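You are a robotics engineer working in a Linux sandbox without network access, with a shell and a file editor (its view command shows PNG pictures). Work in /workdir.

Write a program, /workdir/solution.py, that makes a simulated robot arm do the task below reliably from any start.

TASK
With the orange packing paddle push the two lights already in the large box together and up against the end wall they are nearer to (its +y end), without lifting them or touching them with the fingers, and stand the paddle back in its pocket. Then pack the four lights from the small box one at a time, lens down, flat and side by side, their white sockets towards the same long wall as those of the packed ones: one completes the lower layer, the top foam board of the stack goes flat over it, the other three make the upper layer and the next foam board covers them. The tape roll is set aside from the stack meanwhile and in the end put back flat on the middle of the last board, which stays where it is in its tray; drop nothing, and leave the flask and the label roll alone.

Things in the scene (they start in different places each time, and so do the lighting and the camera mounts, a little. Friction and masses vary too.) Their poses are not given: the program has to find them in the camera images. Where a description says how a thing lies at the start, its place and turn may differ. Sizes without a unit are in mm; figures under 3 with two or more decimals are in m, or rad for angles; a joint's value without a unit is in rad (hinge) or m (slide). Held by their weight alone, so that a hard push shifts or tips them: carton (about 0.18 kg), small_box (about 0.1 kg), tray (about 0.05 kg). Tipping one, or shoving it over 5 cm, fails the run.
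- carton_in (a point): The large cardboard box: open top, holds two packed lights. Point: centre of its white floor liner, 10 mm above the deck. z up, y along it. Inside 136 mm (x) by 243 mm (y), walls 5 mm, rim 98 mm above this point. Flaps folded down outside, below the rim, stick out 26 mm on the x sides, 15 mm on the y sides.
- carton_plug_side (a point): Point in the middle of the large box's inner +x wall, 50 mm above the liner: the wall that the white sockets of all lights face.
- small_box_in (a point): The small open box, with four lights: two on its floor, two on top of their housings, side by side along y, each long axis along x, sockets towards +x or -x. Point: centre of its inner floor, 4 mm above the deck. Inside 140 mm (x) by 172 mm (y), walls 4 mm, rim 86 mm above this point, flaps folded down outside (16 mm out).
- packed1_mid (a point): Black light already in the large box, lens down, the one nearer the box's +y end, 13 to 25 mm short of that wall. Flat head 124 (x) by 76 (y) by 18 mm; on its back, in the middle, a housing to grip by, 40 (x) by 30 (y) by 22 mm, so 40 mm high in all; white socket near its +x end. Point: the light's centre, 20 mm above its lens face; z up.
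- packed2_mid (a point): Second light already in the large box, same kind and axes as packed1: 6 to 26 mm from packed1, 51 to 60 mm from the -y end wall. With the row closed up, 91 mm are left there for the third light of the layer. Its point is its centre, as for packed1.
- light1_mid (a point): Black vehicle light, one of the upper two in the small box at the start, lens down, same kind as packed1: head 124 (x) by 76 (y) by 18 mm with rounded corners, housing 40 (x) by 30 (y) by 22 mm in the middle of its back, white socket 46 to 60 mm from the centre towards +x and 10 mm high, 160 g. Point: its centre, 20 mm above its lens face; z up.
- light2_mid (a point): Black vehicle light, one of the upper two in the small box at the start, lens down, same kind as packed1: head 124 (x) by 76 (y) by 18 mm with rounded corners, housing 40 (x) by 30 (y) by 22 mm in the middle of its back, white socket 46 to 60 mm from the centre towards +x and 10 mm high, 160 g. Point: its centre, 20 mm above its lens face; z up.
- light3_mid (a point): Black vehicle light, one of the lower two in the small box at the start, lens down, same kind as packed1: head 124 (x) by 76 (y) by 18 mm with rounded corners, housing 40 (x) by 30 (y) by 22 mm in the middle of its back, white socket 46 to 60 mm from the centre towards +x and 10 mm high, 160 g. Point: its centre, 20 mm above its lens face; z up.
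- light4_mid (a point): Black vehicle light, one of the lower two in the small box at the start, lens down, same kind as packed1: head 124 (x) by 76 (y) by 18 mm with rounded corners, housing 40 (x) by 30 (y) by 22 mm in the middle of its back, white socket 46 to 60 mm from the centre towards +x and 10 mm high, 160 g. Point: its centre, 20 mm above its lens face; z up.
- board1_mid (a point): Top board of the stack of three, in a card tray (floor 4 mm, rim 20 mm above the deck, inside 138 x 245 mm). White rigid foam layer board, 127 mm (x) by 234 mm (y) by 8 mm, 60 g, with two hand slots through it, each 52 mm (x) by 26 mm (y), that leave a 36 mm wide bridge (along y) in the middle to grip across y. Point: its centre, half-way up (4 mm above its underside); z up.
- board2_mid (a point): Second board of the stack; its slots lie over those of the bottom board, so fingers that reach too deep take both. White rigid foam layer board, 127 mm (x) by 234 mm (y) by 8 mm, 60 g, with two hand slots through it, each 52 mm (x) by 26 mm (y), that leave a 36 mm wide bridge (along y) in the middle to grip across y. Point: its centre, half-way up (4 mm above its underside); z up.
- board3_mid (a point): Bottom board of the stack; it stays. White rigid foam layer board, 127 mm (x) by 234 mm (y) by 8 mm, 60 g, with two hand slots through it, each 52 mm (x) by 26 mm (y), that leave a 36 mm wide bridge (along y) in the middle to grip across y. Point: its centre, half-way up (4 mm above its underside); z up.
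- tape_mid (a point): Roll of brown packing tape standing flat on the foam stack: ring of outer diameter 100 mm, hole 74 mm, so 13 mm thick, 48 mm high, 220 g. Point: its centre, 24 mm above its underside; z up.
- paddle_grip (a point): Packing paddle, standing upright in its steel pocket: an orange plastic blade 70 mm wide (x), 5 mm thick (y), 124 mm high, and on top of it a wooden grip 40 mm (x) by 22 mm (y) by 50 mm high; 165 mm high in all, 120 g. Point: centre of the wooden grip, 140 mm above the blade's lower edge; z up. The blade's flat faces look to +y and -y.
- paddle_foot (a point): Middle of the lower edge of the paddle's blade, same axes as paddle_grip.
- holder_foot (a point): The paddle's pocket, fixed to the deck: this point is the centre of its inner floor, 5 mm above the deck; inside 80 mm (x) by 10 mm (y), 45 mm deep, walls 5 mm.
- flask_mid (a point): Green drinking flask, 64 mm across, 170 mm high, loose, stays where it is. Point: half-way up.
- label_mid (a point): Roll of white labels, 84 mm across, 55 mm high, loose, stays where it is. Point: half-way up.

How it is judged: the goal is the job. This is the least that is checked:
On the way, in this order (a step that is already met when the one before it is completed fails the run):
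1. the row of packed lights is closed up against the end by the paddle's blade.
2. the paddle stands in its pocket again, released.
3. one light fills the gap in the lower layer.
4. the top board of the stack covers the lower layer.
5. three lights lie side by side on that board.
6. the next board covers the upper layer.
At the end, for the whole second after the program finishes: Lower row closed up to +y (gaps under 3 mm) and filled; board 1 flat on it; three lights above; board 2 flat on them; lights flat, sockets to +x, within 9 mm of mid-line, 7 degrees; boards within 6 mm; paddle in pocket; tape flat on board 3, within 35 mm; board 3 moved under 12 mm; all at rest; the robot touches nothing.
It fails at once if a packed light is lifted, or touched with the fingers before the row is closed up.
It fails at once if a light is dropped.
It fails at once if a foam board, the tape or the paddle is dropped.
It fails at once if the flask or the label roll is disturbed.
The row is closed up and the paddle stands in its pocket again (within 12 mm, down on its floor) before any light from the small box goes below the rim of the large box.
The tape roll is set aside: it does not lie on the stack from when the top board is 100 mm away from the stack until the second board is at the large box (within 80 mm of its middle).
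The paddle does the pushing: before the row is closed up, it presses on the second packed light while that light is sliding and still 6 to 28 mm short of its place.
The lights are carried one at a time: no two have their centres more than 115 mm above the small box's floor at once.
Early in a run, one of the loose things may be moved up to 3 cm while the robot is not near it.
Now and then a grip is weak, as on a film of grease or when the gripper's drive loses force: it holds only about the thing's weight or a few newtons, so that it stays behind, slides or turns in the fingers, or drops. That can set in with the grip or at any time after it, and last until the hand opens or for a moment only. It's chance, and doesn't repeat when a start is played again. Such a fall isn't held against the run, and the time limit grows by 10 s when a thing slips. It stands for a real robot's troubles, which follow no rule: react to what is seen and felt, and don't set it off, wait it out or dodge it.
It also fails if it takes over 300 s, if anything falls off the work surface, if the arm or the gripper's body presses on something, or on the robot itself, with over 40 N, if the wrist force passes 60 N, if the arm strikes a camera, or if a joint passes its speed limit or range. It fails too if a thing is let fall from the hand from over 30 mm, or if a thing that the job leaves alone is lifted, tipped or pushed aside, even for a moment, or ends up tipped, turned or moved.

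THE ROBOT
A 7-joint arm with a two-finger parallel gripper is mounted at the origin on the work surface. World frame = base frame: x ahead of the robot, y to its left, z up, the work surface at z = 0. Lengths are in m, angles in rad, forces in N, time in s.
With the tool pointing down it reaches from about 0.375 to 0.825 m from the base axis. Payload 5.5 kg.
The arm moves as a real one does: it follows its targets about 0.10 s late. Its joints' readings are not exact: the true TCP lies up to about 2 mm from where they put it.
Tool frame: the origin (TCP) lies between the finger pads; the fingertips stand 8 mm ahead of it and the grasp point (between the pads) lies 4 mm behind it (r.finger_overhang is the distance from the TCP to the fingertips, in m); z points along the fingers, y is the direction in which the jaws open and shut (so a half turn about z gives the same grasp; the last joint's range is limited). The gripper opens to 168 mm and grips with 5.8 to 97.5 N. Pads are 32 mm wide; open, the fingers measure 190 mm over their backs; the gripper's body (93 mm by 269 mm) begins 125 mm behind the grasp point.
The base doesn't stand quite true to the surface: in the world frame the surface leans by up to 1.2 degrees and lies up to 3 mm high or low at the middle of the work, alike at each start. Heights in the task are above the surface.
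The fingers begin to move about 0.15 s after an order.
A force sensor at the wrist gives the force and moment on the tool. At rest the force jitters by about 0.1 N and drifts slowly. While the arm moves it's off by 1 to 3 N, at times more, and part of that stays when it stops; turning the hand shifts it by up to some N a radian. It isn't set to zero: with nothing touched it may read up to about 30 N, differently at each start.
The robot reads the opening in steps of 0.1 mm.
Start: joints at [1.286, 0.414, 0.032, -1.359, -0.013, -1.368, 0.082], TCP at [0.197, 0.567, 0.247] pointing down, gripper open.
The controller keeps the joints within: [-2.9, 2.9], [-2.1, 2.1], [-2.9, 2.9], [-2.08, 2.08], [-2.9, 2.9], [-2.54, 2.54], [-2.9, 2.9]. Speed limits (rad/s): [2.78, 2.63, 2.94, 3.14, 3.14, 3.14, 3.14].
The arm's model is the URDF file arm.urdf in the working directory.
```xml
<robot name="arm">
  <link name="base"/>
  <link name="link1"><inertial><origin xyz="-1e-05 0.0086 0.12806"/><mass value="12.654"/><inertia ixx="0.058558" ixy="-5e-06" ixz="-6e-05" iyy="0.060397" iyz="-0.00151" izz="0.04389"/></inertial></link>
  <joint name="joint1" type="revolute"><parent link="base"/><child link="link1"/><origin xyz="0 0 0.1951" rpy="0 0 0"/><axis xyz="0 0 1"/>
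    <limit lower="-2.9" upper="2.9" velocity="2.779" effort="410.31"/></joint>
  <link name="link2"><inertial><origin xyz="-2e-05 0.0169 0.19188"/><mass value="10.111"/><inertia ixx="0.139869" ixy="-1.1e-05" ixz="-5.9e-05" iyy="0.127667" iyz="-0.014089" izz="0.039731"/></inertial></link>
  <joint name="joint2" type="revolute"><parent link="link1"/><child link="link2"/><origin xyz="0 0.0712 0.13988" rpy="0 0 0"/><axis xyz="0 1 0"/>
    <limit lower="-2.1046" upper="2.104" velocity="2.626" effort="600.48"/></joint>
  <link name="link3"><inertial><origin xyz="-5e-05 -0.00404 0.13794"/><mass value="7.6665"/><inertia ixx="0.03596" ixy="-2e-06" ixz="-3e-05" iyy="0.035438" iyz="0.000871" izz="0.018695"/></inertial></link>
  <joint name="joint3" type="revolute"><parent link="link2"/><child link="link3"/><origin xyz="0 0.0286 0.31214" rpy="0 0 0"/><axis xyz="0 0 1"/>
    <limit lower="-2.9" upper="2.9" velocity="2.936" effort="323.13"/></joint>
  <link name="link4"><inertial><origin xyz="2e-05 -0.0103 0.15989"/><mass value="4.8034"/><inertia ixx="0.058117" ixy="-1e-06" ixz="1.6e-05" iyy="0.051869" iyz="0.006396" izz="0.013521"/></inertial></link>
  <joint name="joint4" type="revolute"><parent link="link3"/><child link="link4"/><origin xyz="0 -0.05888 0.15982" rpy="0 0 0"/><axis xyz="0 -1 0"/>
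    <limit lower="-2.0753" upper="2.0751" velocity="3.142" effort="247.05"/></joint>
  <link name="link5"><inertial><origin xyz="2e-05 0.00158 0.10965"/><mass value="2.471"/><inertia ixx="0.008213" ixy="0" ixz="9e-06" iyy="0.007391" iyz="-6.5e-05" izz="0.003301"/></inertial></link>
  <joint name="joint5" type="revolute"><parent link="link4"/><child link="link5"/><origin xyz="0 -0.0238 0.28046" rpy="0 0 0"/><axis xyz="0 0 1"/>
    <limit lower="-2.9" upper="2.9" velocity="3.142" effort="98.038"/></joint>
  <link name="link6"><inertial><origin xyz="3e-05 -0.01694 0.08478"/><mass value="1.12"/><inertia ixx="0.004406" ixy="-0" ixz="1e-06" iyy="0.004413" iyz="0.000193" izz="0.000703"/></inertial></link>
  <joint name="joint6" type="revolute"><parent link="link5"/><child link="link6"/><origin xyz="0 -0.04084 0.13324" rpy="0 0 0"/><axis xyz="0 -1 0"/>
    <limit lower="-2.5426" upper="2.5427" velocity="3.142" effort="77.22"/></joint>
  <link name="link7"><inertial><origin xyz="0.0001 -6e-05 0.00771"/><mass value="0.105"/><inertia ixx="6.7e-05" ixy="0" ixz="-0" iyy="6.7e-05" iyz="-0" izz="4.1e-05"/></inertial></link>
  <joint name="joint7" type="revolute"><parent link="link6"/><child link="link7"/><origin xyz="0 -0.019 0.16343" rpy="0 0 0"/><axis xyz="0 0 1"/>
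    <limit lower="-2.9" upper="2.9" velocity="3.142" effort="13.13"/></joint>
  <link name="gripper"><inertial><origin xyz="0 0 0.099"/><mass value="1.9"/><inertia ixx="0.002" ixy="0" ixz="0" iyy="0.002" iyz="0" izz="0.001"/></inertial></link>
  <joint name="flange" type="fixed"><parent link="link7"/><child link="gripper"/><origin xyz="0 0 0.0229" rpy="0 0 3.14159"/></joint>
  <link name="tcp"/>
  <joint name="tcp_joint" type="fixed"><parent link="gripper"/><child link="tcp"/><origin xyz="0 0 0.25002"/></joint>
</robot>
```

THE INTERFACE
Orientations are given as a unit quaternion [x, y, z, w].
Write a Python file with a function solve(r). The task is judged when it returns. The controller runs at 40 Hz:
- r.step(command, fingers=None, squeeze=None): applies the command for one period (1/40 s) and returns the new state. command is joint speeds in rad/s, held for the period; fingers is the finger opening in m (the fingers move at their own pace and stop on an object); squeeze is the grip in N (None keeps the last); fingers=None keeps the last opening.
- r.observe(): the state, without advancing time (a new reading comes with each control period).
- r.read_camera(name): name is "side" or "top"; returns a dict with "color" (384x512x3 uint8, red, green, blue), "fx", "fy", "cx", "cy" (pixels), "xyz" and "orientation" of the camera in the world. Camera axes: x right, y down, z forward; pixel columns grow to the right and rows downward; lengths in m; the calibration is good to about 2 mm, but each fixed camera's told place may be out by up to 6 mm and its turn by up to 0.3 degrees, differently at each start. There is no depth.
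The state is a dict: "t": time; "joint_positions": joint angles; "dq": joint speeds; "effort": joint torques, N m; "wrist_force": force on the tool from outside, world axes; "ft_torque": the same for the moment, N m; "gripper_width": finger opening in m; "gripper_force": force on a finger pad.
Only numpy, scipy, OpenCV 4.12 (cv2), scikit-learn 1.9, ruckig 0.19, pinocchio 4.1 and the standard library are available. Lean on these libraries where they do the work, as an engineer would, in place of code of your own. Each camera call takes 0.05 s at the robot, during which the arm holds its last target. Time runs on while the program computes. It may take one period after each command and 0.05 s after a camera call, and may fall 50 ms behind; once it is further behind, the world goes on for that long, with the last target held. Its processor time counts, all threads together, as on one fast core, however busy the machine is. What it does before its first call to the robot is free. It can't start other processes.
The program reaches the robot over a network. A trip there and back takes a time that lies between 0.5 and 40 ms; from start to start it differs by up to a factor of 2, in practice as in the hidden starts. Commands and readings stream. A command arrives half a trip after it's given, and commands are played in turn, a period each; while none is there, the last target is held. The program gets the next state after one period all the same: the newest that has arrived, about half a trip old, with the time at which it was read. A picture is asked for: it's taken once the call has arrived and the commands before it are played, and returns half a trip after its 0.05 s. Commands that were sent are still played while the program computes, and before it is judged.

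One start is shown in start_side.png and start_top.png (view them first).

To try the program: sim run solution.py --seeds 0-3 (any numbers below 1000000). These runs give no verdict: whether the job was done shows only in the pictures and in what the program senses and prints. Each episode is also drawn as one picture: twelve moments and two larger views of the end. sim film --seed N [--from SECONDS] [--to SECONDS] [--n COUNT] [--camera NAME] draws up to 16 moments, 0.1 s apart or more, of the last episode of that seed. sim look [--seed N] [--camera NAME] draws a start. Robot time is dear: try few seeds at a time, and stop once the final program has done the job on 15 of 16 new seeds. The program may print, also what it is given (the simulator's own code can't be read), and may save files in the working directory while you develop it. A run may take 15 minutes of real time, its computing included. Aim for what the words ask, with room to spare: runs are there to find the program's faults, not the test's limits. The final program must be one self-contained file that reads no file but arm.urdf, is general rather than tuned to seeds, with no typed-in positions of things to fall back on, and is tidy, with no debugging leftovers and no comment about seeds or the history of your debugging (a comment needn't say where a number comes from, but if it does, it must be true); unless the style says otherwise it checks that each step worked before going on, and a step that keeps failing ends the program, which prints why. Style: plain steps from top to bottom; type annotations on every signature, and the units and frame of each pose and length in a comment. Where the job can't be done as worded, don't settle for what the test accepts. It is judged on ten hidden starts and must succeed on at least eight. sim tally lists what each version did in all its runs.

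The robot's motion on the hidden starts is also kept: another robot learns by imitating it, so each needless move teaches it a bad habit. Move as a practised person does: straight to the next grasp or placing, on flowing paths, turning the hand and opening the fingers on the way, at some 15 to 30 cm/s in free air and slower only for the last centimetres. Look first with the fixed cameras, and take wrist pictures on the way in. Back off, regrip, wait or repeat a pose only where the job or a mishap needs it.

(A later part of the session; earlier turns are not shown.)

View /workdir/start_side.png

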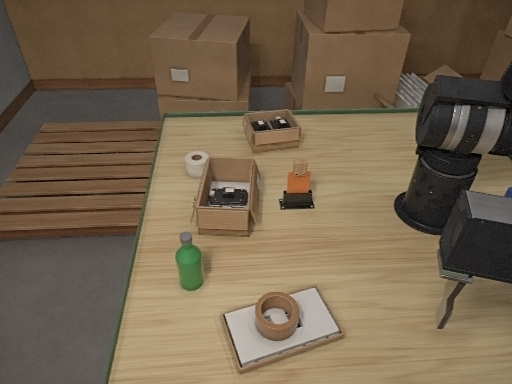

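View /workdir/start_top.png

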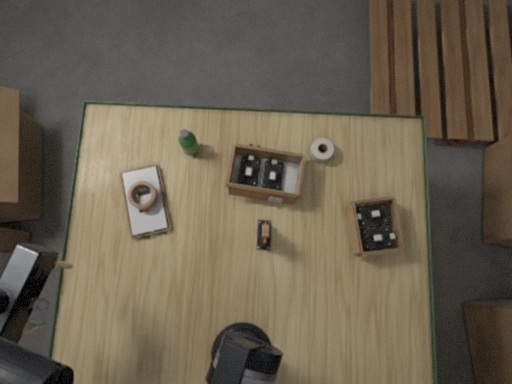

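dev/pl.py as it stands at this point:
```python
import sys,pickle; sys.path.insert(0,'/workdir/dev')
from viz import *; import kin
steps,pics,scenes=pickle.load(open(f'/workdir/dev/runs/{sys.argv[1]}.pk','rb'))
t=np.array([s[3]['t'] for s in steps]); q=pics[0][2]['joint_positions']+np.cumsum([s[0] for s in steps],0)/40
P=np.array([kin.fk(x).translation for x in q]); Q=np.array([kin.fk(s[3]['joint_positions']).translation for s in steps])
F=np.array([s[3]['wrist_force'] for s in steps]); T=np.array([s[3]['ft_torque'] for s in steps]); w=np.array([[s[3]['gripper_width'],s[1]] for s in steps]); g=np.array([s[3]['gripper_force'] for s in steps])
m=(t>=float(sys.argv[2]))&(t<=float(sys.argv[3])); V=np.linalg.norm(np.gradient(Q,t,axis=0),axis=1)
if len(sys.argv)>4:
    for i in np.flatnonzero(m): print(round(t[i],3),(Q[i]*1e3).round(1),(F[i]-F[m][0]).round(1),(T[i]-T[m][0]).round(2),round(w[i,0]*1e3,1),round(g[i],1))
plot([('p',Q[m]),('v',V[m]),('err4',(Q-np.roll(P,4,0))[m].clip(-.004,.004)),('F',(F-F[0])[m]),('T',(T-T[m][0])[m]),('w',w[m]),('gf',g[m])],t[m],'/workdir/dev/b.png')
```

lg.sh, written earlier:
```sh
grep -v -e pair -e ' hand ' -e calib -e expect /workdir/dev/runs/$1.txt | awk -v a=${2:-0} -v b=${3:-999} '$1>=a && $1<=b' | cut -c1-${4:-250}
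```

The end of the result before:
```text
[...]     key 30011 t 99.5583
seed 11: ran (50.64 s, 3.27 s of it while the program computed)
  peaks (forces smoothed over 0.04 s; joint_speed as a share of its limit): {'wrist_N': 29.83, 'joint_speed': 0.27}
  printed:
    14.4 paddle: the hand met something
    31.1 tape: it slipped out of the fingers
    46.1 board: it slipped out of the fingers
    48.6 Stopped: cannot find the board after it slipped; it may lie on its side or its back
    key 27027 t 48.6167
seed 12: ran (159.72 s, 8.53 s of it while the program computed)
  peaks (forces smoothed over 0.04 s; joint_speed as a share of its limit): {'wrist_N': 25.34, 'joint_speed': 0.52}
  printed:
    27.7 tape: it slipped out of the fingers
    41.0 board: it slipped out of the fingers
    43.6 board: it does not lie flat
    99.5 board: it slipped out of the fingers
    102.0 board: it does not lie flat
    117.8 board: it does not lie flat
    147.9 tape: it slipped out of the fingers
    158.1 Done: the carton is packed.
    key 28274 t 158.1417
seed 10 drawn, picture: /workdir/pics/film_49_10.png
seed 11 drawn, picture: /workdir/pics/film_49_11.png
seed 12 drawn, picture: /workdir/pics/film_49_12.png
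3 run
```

```bash
cd /workdir; sh dev/lg.sh 27027 3 60 | grep -v facing; echo; sh dev/lg.sh 28274 26 160 220| grep -v -e facing -e 'locate small' ; OMP_NUM_THREADS=1 python3 dev/pl.py 27027 13.7 14.5 p
```

View /workdir/pics/film_49_11.png

View /workdir/pics/film_49_12.png

```text
  5.21 correct [-3.9 -0.1 -0.  -0. ]
  5.97 locate carton {'top': [0.89, 0.96, 0.96], 'side': [0.96, 0.18, 1.07]} 0.8 [564.4  60.9   0.   -6.5] [('packed light', 0.92, [-2.3, 61.3, 10.0, -0.5]), ('packed light', 0.86, [-0.9, -32.2, 10.0, 1.2])]
  6.22 grip paddle 22.0 19.9 [  -0.2   -0.3 -118.1   -0.1] [0. 0. 0.]
 11.20 locate carton {'top': [0.16, 0.0, 0.0], 'side': [0.87, 0.0, 0.84]} 0.39 [565.2  61.9   0.   -6.5] [('packed light', nan, [-2.2, 83.5, 10.0, 0.0]), ('packed light', 0.75, [0.6, 6.8, 10.0, -0.5])]
 17.02 land paddle False -2.8 [ 0.4 -0.2  0.   0. ] [ 0.1 -0.3  0.2] False
 17.18 locate carton {'top': [0.89, 0.96, 0.99], 'side': [0.96, 0.0, 0.88]} 0.82 [565.4  61.1   0.   -6.3] [('packed light', 0.9, [-3.4, 84.2, 10.0, 0.1]), ('packed light', 0.85, [0.2, 8.6, 10.0, -0.3])]
 17.18 locate flask {'top': [1.09], 'side': [1.03]} 0.8 [693.7 259.8   0.    2.1] []
 17.18 locate small box {'top': [1.03, 1.02, 1.04], 'side': [1.02, 0.9, 0.89]} 0.88 [389.2 350.7   0.  -98.4] [('light', 0.93, [3.8, 41.3, 44.0, -179.1]), ('light', 0.92, [2.9, -44.1, 44.0, -2.2])]
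 21.34 locate carton {'top': [1.02, 0.93, 0.99], 'side': [0.7, 0.0, 0.58]} 0.84 [565.6  62.2   0.   -6.4] [('packed light', 0.9, [-3.7, 83.3, 10.0, 0.3]), ('packed light', 0.91, [-0.2, 7.7, 10.0, -0.1])]
 21.71 grip light 29.9 16.0 [ -0.3   0.3 -22.9  -0. ] [0. 0. 0.]
 25.76 land light True 0.4 [0.3 0.5 0.  0.1] [-0.4  1.9  8. ] False
 25.91 locate tray {'top': [1.04, 0.78, 0.75], 'side': [0.47, 0.14, 0.85]} 0.86 [ 427.6 -322.     0.    88.6] [('board', 0.81, [0.5, -0.1, 20.0, -0.4]), ('tape', 0.74, [-6.2, -20.6, 28.0, -114.6])]
 25.91 locate flask {'top': [1.09], 'side': [1.03]} 0.78 [693.6 259.7   0.    2.7] []
 25.91 locate label roll {'top': [1.08], 'side': [0.34]} 0.89 [ 607.7 -258.     0.    -4.1] []
 29.58 locate carton {'top': [0.93, 0.93, 0.99, 0.87], 'side': [0.96, 0.0, 0.87, 0.88]} 0.84 [565.6  62.1   0.   -6.4] [('packed light', 0.9, [-4.0, 83.1, 10.0, 0.7]), ('packed light', 0.91, [-0.3, 7.3, 10.0, 0.1]), ('light', 0.89, [0.2, -71.1, 10.0,
 29.93 grip tape 100.1 16.0 [  -0.1   -0.4  -18.4 -180. ] [0. 0. 0.]
 30.56 INJECT [ 0.45  -0.355  0.091 -1.595]
 31.11 PRINT tape: it slipped out of the fingers
 33.73 locate carton {'top': [0.16], 'side': [0.96]} 0.74 [565.8  61.6   0.   -6.3] []
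 33.73 locate small box {'top': [1.03], 'side': [1.02]} 0.81 [388.9 351.    0.  -98.3] []
 33.73 locate tray {'top': [1.04], 'side': [0.12]} 0.95 [ 429.  -318.1    0.    89.3] []
 33.73 trial [ 445. -332.   28.   77.] 0.3 -442
 33.73 trial [ 456. -463.    0.   89.] 0.15 -64
 33.73 trial [ 465. -539.    0.   11.] 0.58 184
 33.73 trial [ 403. -189.    0.    6.] 0.16 -115
 33.73 trial [285. 266.   0. -11.] 0.33 -5
 33.73 height [0.0] 185 0.01 185 [185, 185, 185, 185, 184, 184, 184, 183, 183, 183, 182, 181, 180, 179, 178, 177, 176, 175, 173, 171, 170, 168, 166, 164, 162]
 33.73 found [ 465.9 -538.5    0.     2.2] 0.5799098610877991 True
 37.95 grip tape 100.5 16.0 [ -0.1  -0.4 -18.3 180. ] [0. 0. 0.]
 40.10 land tape True 0.3 [-0.1 -0.4  0.  -0. ] [-0.1  1.7  6.6] False
 40.25 locate tray {'top': [0.04, 0.03], 'side': [0.75, 0.69]} 0.81 [ 429.5 -324.1    0.    89.6] [('board', 0.76, [9.6, 0.3, 20.0, 0.2])]
 42.85 locate tape {'top': [0.35], 'side': [0.3]} 0.51 [ 459.7 -469.6    0.  -260. ] []
 42.85 locate carton {'top': [0.92, 0.93, 0.98, 0.88], 'side': [0.96, 0.0, 0.88, 0.88]} 0.85 [565.7  62.    0.   -6.4] [('packed light', 0.9, [-4.1, 83.3, 10.0, 0.5]), ('packed light', 0.91, [-0.2, 7.4, 10.0, 0.3]), ('light', 0.92, [0.3, -71.0, 10.0,
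 43.27 grip board 35.8 16.0 [ -0.1  -0.3  -2.4 180. ] [0. 0. 0.]
 45.59 INJECT [ 0.539 -0.011  0.18  -0.397]
 46.14 PRINT board: it slipped out of the fingers
 48.62 locate carton {'top': [1.02], 'side': [0.96]} 0.25 [566.   62.    0.   -6.2] []
 48.62 locate small box {'top': [1.03], 'side': [1.02]} 0.82 [388.7 350.9   0.  -98.1] []
 48.62 locate tray {'top': [0.08], 'side': [0.77]} 0.79 [ 427.  -323.3    0.    89.4] []
 48.62 trial [ 426. -318.   20.   90.] 0.97 -32
 48.62 trial [559.  47.  50.  -1.] 0.29 1616
 48.62 trial [572.  28.  10. 162.] 0.37 507
 48.62 trial [551. -58.  10. 157.] -0.13 511
 48.62 trial [591. 122.  50. 162.] 0.25 538
 48.62 height [0.004, 0.02, 0.012] -20 0.014000000000000002 8 [1, 7, 8, -11, -69, -124, -176, -232, -282, -327, -373, -418, -458, -500, -541, -575, -615, -668, -722, -777, -828, -880, -915, -942, -985]
 48.62 PRINT Stopped: cannot find the board after it slipped; it may lie on its side or its back

 26.44 locate carton {'top': [1.02, 0.93, 0.98, 0.93], 'side': [0.42, 0.0, 0.05, 0.82]} 0.82 [623.8 -51.3   0.   -4.4] [('packed light', 0.89, [1.2, 83.2, 10.0, -1.0]), ('packed light', 0.91, [2.1, 7.2, 10.0, -0.2]), ('l
 26.86 grip tape 98.2 16.0 [ -0.5  -0.4 -18.4  -0. ] [0. 0. 0.]
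 27.16 INJECT [0.536 0.309 0.064 1.387]
 27.66 PRINT tape: it slipped out of the fingers
 30.21 locate carton {'top': [0.09], 'side': [0.97]} 0.6 [623.5 -51.7   0.   -4.3] []
 30.21 locate tray {'top': [1.04], 'side': [1.03]} 0.58 [506.3 307.9   0.   79.8] []
 30.21 trial [543. 306.  28.  79.] 0.79 1365
 30.21 trial [463. 159.   0.  68.] 0.04 -609
 30.21 trial [544. 304.  28.  11.] 0.77 1321
 30.21 trial [ 567. -267.    0.   -6.] 0.14 -32
 30.21 trial [ 573. -416.   44.    6.] 0.39 -183
 30.21 height [0.004, 0.028, 0.02, 0.012] 1350 0.029000000000000005 1327 [774, 845, 898, 942, 974, 1327, 1218, 1088, 960, 832, 691, 583, 517, 456, 411, 399, 397, 386, 358, 316, 266, 185, 97, 6, -80]
 30.21 found [543.4 304.8  28.   65.4] 0.816186785697937 True
 34.00 grip tape 98.2 16.0 [ -0.7  -0.4 -18.4  -0.1] [0. 0. 0.]
 36.60 land tape True 2.0 [-0.2 -0.9  0.  -0.1] [0. 0. 0.] False
 36.75 locate tray {'top': [0.09, 0.07], 'side': [1.03, 0.97]} 0.82 [504.1 306.7   0.   79.9] [('board', 0.69, [2.3, -3.1, 20.0, 0.6])]
 39.26 locate tape {'top': [0.68], 'side': [0.0]} 0.4 [461.6 168.8   0.   69.1] []
 39.26 locate carton {'top': [1.02, 0.93, 0.97, 0.91], 'side': [0.7, 0.0, 0.51, 0.83]} 0.83 [624.  -51.5   0.   -4.3] [('packed light', 0.89, [1.2, 83.1, 10.0, -1.0]), ('packed light', 0.93, [1.8, 7.1, 10.0, -0.5]), ('li
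 39.64 grip board 35.8 16.0 [-0.4  0.2 -2.3 -0. ] [0. 0. 0.]
 40.47 INJECT [0.519 0.272 0.142 1.255]
 41.04 PRINT board: it slipped out of the fingers
 43.57 locate carton {'top': [0.36], 'side': [0.97]} 0.57 [623.7 -51.5   0.   -4.5] []
 43.57 locate tray {'top': [1.04], 'side': [1.03]} 0.7 [505.  307.8   0.   80.6] []
 43.57 trial [508. 309.  20.  81.] 0.69 -81
 43.57 trial [608. -61.  50. -10.] 0.41 -1040
 43.57 trial [506. 302.  20.  78.] 0.64 -45
 43.57 trial [555. 224.   0.  54.] 0.71 659
 43.57 trial [405. 322.  20.  89.] 0.36 -2064
 43.57 height [0.004] 727 0.03900000000000001 1232 [727, 807, 894, 982, 1081, 1163, 1211, 1232, 1215, 1072, 903, 731, 545, 352, 175, 3, -152, -305, -426, -522, -627, -732, -824, -910, -995]
 43.57 found [544.8 219.8  39.   52. ] 0.7423160076141357 False
 43.57 PRINT board: it does not lie flat
 51.55 grip board 35.9 16.0 [-0.2  0.5  7.8  0. ] [0. 0. 0.]
 57.05 land board True 9.3 [ 0.5 -0.3  0.  -0. ] [-0.7  0.3  3.5] False
 59.98 locate carton {'top': [0.39], 'side': [0.97]} 0.6 [624.2 -51.5   0.   -4.4] []
 59.98 locate tray {'top': [1.0], 'side': [1.03]} 0.93 [506.  307.3   0.   80.5] []
 59.98 trial [564. 500.   0.  52.] 0.89 1350
 59.98 trial [502. 306.  20.  78.] 0.88 -309
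 59.98 trial [566. 498.   0.  54.] 0.87 1229
 59.98 trial [583. 411.   0. 156.] 0.36 -27
 59.98 height [0.0] 1311 0.0 1311 [1311, 1130, 920, 687, 453, 226, -18, -249, -455, -650, -814, -945, -1056, -1151, -1229, -1299, -1353, -1400, -1434, -1460, -1508, -1561, -1645, -1743, -1840]
 59.98 found [562.4 497.6   0.   51.9] 0.8828863501548767 True
 63.92 locate carton {'top': [1.02, 0.95, 0.97, 0.9], 'side': [0.87, 0.0, 0.64, 0.83]} 0.83 [624.2 -51.4   0.   -4.4] [('packed light', 0.89, [0.9, 83.3, 10.0, -0.5]), ('packed light', 0.93, [1.8, 7.2, 10.0, -0.4]), ('li
 64.46 grip board 35.8 16.0 [-0.2  0.4 -2.4 -0. ] [0. 0. 0.]
 70.13 land board True -2.2 [0.6 0.  0.  0. ] [-0.9  0.6 12. ] False
 73.83 locate carton {'top': [0.94, 0.87], 'side': [0.97, 0.68]} 0.89 [623.3 -45.5   0.   -3.9] [('board', 0.8, [3.0, -1.2, 50.0, 0.0])]
 74.17 grip light 30.0 15.9 [  0.4   0.1 -22.9   0. ] [0. 0. 0.]
 78.02 land light True 0.5 [ 0.2 -0.3  0.  -0.1] [-0.5 -3.2  6.7] False
 78.17 JUMP light [ -0.7 -11.    0.    0. ] 0.71 0.84
 82.12 locate carton {'top': [0.89, 1.01, 0.55], 'side': [0.98, 0.43, 0.53]} 0.9 [623.7 -45.6   0.   -4.6] [('light', 0.87, [1.5, 82.0, 58.0, 0.9]), ('board', 0.85, [2.7, -1.4, 50.0, 0.7])]
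 82.43 grip light 29.9 16.0 [  0.1   0.4 -22.9  -0. ] [0. 0. 0.]
 86.28 land light True 0.4 [0.3 0.9 0.  0. ] [-0.8  0.5  8. ] False
 90.08 locate carton {'top': [0.73, 1.04, 0.99], 'side': [0.98, 0.44, 0.83]} 0.88 [623.3 -45.4   0.   -4.7] [('light', 0.91, [1.9, 80.9, 58.0, 1.2]), ('light', 0.9, [2.9, 4.5, 58.0, 0.3])]
 90.38 grip light 29.9 16.0 [ -0.1  -0.2 -22.9   0. ] [0. 0. 0.]
 94.08 land light True 0.4 [0.5 0.7 0.  0. ] [-0.6  0.9  9.2] False
 94.23 locate tray {'top': [0.65, 0.61], 'side': [1.03, 0.97]} 0.87 [506.  305.8   0.   80.5] [('board', 0.81, [2.0, -3.1, 12.0, -0.2])]
 97.78 locate carton {'top': [1.02, 1.04, 1.06, 1.04], 'side': [0.7, 0.33, 0.8, 0.85]} 0.8 [623.9 -46.3   0.   -4.3] [('light', 0.92, [1.9, 82.0, 58.0, 0.8]), ('light', 0.83, [-0.7, -72.7, 58.0, -0.6]), ('light', 0.91, [
 98.26 grip board 35.8 16.0 [-0.   0.5 -2.4 -0. ] [0. 0. 0.]
 98.91 INJECT [0.511 0.301 0.101 1.375]
 99.46 PRINT board: it slipped out of the fingers
101.98 locate carton {'top': [0.14], 'side': [0.98]} 0.52 [623.8 -46.9   0.   -4.2] []
101.98 JUMP tray [  17.3  -22.5    0.  -180. ] 0.48 0.61
101.98 locate tray {'top': [1.04], 'side': [1.03]} 0.61 [523.9 282.3   0.   71.9] []
101.98 trial [505. 304.  12.  80.] 0.77 231
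101.98 trial [631. -57.  98.  -4.] 0.58 -512
101.98 trial [519. 283.  12.  72.] 0.75 278
101.98 trial [620. 287.  12.  79.] 0.41 -607
101.98 trial [411. 320.  12.  66.] 0.41 -1674
101.98 height [0.004, 0.012] 314 0.019000000000000003 450 [12, 202, 366, 450, 315, 184, 77, -46, -171, -310, -469, -616, -725, -813, -905, -1011, -1119, -1236, -1329, -1424, -1542, -1691, -1862, -1999, -2131]
101.98 found [521.5 279.3  19.   71.9] 0.7814635038375854 False
101.98 PRINT board: it does not lie flat
110.25 grip board 35.9 23.2 [0.2 0.2 7.1 0. ] [0. 0. 0.]
114.78 land board True 9.3 [ 0.3 -0.5  0.  -0. ] [-0.4  0.6  3.5] False
117.78 locate carton {'top': [0.32], 'side': [0.98]} 0.52 [623.8 -47.1   0.   -4.1] []
117.78 JUMP tray [-10.   18.7   0.  120. ] 0.47 0.8
117.78 locate tray {'top': [1.0], 'side': [1.03]} 0.8 [511.5 303.3   0.   80.4] []
117.78 trial [554. 440.   0.  72.] 0.76 1234
117.78 trial [582. 366.   4. 162.] 0.43 528
117.78 trial [506. 299.  12.  78.] 0.82 -470
117.78 trial [489. 411.   0. 156.] 0.58 -67
117.78 height [0.0] 1199 0.01 1362 [1199, 1344, 1362, 1216, 1045, 902, 775, 675, 574, 484, 387, 311, 269, 216, 187, 144, 107, 56, 10, -35, -63, -100, -145, -208, -275]
117.78 found [552.8 437.8  10.   71.4] 0.7783896327018738 False
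117.78 PRINT board: it does not lie flat
125.56 grip board 35.9 16.0 [-0.2  0.4  7.7  0. ] [0. 0. 0.]
131.06 land board True -0.4 [ 0.4 -0.3  0.   0. ] [ 0.5 -0.4  3.1] False
134.08 locate carton {'top': [0.38], 'side': [0.97]} 0.52 [624.3 -46.4   0.   -4.6] []
134.08 locate tray {'top': [1.02], 'side': [1.03]} 0.93 [511.7 303.4   0.   80.6] []
134.08 trial [564. 470.   0.  71.] 0.87 1355
134.08 trial [511. 304.  12.  78.] 0.88 -256
134.08 trial [566. 469.   0.  72.] 0.87 1287
134.08 trial [599. 385.   4. 168.] 0.48 18
134.08 height [0.0] 1339 0.0 1339 [1339, 1173, 971, 767, 551, 314, 80, -151, -362, -532, -664, -748, -782, -783, -777, -761, -751, -746, -761, -824, -915, -1038, -1175, -1317, -1464]
134.08 found [563.  469.4   0.   71.5] 0.867098867893219 True
138.00 locate carton {'top': [1.02, 1.04, 1.01, 1.03], 'side': [0.77, 0.34, 0.83, 0.81]} 0.81 [623.9 -46.2   0.   -4.5] [('light', 0.91, [1.5, 82.0, 58.0, 1.2]), ('light', 0.9, [-0.3, -72.9, 58.0, -0.2]), ('light', 0.92,
138.40 grip board 35.8 16.0 [-0.1  0.3 -2.4 -0. ] [0. 0. 0.]
142.97 land board True 0.4 [0.4 0.1 0.  0. ] [-1.1  0.6  7.8] False
143.12 locate tape {'top': [0.32], 'side': [0.97]} 0.66 [461.8 171.    0.   68.7] []
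146.26 locate carton {'top': [1.02, 0.97], 'side': [0.67, 0.67]} 0.95 [625.6 -47.8   0.   -4.1] [('board', 0.96, [2.1, 0.5, 98.0, -0.0])]
146.26 locate tray {'top': [0.09, 0.06], 'side': [1.03, 0.92]} 0.85 [509.5 305.3   0.   80.2] [('board', 0.8, [-0.6, -1.8, 4.0, 0.4])]
146.68 grip tape 98.2 16.0 [ -0.3   0.5 -18.4  -0. ] [0. 0. 0.]
147.38 INJECT [0.47  0.192 0.082 1.406]
147.91 PRINT tape: it slipped out of the fingers
150.31 locate carton {'top': [0.43], 'side': [0.97]} 0.9 [625.  -47.8   0.   -4.1] []
150.31 locate tray {'top': [1.04], 'side': [1.03]} 0.85 [510.  304.9   0.   80.2] []
150.31 trial [446. 157.   0.  92.] 0.09 -108
150.31 trial [511. 304.  12.  81.] 0.26 -463
150.31 trial [489. 211.   0.  11.] 0.69 352
150.31 trial [ 589. -441.    4.    6.] 0.17 -3
150.31 trial [ 606. -346.    4.   -6.] 0.22 -27
150.31 height [0.0] 354 0.005 361 [354, 361, 356, 341, 315, 288, 263, 238, 211, 178, 146, 122, 113, 109, 111, 109, 97, 64, 16, -40, -93, -136, -178, -223, -260]
150.31 found [485.2 209.9   0.   11.9] 0.7279487204551697 True
153.80 locate tray {'top': [0.0, 0.0], 'side': [1.02, 0.92]} 0.85 [507.3 306.4   0.   80.3] [('board', 0.79, [-0.8, -4.1, 4.0, 0.2])]
154.09 grip tape 99.4 16.0 [ -0.2   0.4 -18.3  -0. ] [0. 0. 0.]
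156.62 land tape True -1.2 [ 0.6 -0.6  0.  -0. ] [-0.   1.4  3.5] False
158.14 locate tray {'top': [0.56, 0.47, 0.32], 'side': [1.03, 0.7, 0.91]} 0.82 [509.1 306.5   0.   80. ] [('board', 0.72, [-0.7, -3.4, 4.0, 0.3]), ('tape', 0.7, [7.2, -7.2, 12.0, -3.3])]
158.14 PRINT Done: the carton is packed.
13.7 [ 404.8 -146.   230.1] [0. 0. 0.] [0. 0. 0.] 22.0 20.0
13.725 [ 402.6 -148.4  227.2] [0.2 0.1 0.2] [ 0. -0. -0.] 22.0 20.0
13.75 [ 400.8 -150.5  224.2] [ 0.2 -0.2 -1.1] [ 0.01 -0.02  0.  ] 22.0 20.0
13.775 [ 399.2 -152.3  221.5] [ 0.9  1.  -0.4] [-0.   -0.02  0.  ] 22.0 20.0
13.8 [ 398.  -153.7  218.8] [-0.   0.9  0.1] [ 0.01 -0.    0.  ] 22.0 20.0
13.825 [ 397.1 -154.9  216.2] [-0.1  0.9 -0.5] [ 0.02 -0.   -0.  ] 22.0 20.0
13.85 [ 396.5 -155.7  213.6] [ 1.4  0.5 -0.1] [ 0.03 -0.02  0.01] 22.0 20.0
13.875 [ 396.1 -156.3  211. ] [ 2.7  0.7 -0.3] [ 0.04 -0.03  0.  ] 22.0 20.0
13.9 [ 395.9 -156.6  208.2] [ 2.3  0.8 -0.4] [ 0.06 -0.05  0.  ] 22.0 20.0
13.925 [ 395.9 -156.7  205.4] [ 1.6  1.3 -0.2] [ 0.08 -0.08  0.  ] 22.0 20.0
13.95 [ 395.9 -156.7  202.4] [ 2.3  1.1 -0.9] [ 0.13 -0.1  -0.  ] 22.0 20.0
13.975 [ 395.9 -156.7  199.5] [ 3.   0.9 -0.7] [ 0.12 -0.11 -0.01] 22.0 20.0
14.0 [ 396.  -156.7  196.4] [2.5 1.5 0.3] [ 0.15 -0.12  0.  ] 22.0 20.0
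14.025 [ 396.  -156.6  193.4] [1.9 2.  0.3] [ 0.13 -0.12 -0.  ] 22.0 20.0
14.05 [ 396.  -156.6  190.3] [0.6 1.6 0.7] [ 0.14 -0.12  0.01] 22.0 20.0
14.075 [ 396.  -156.6  187.2] [1.2 1.4 0.4] [ 0.14 -0.12 -0.  ] 22.0 20.0
14.1 [ 396.  -156.6  184.2] [ 0.4  1.7 -0.3] [ 0.14 -0.12 -0.  ] 22.0 20.0
14.125 [ 395.9 -156.5  181.1] [ 1.4  1.3 -0.7] [ 0.14 -0.12  0.  ] 22.0 20.0
14.15 [ 396.  -156.5  178.2] [-1.7  4.6 35.8] [ 0.97  0.21 -0.01] 22.0 19.9
14.175 [ 396.3 -156.6  175.5] [ 0.6  3.1 35.6] [ 0.81  0.07 -0.  ] 22.0 20.0
14.2 [ 396.2 -156.5  173.5] [ 4.4  1.8 34.4] [ 0.59 -0.66  0.  ] 22.0 20.0
14.225 [ 395.8 -156.4  172.9] [ 3.   1.6 26.7] [ 0.28 -0.61 -0.  ] 22.0 20.0
14.25 [ 395.2 -156.2  173.3] [ 2.   2.1 -4.2] [ 0.21 -0.13  0.  ] 22.0 20.0
14.275 [ 394.2 -156.   174.3] [ 0.2  2.1 -1.8] [0.24 0.07 0.  ] 22.0 20.0
14.3 [ 393.7 -155.9  175.6] [ 0.1  1.6 -0.9] [0.15 0.08 0.01] 22.0 20.0
14.325 [ 393.7 -156.   176.8] [ 0.9  0.9 -1.1] [ 0.15 -0.01  0.  ] 22.0 20.0
14.35 [ 394.1 -156.1  177.9] [ 1.2  1.8 -0.5] [ 0.15 -0.1   0.  ] 22.0 20.0
14.375 [ 394.6 -156.3  178.8] [ 1.4  0.4 -0.8] [ 0.12 -0.13 -0.  ] 22.0 20.0
14.4 [ 395.  -156.4  179.4] [1.9 0.8 0.4] [ 0.13 -0.16  0.01] 22.0 20.0
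14.425 [ 395.3 -156.5  179.8] [ 1.7  1.1 -0. ] [ 0.12 -0.15  0.  ] 22.0 20.0
14.45 [ 395.5 -156.5  180. ] [1.9 1.  0.1] [ 0.12 -0.15  0.  ] 22.0 20.0
14.475 [ 395.5 -156.5  180.1] [ 1.9  1.1 -0.5] [ 0.14 -0.13 -0.  ] 22.0 20.0
14.5 [ 395.5 -156.5  180.1] [ 1.7  0.9 -0.4] [ 0.14 -0.12 -0.01] 22.0 20.0
```

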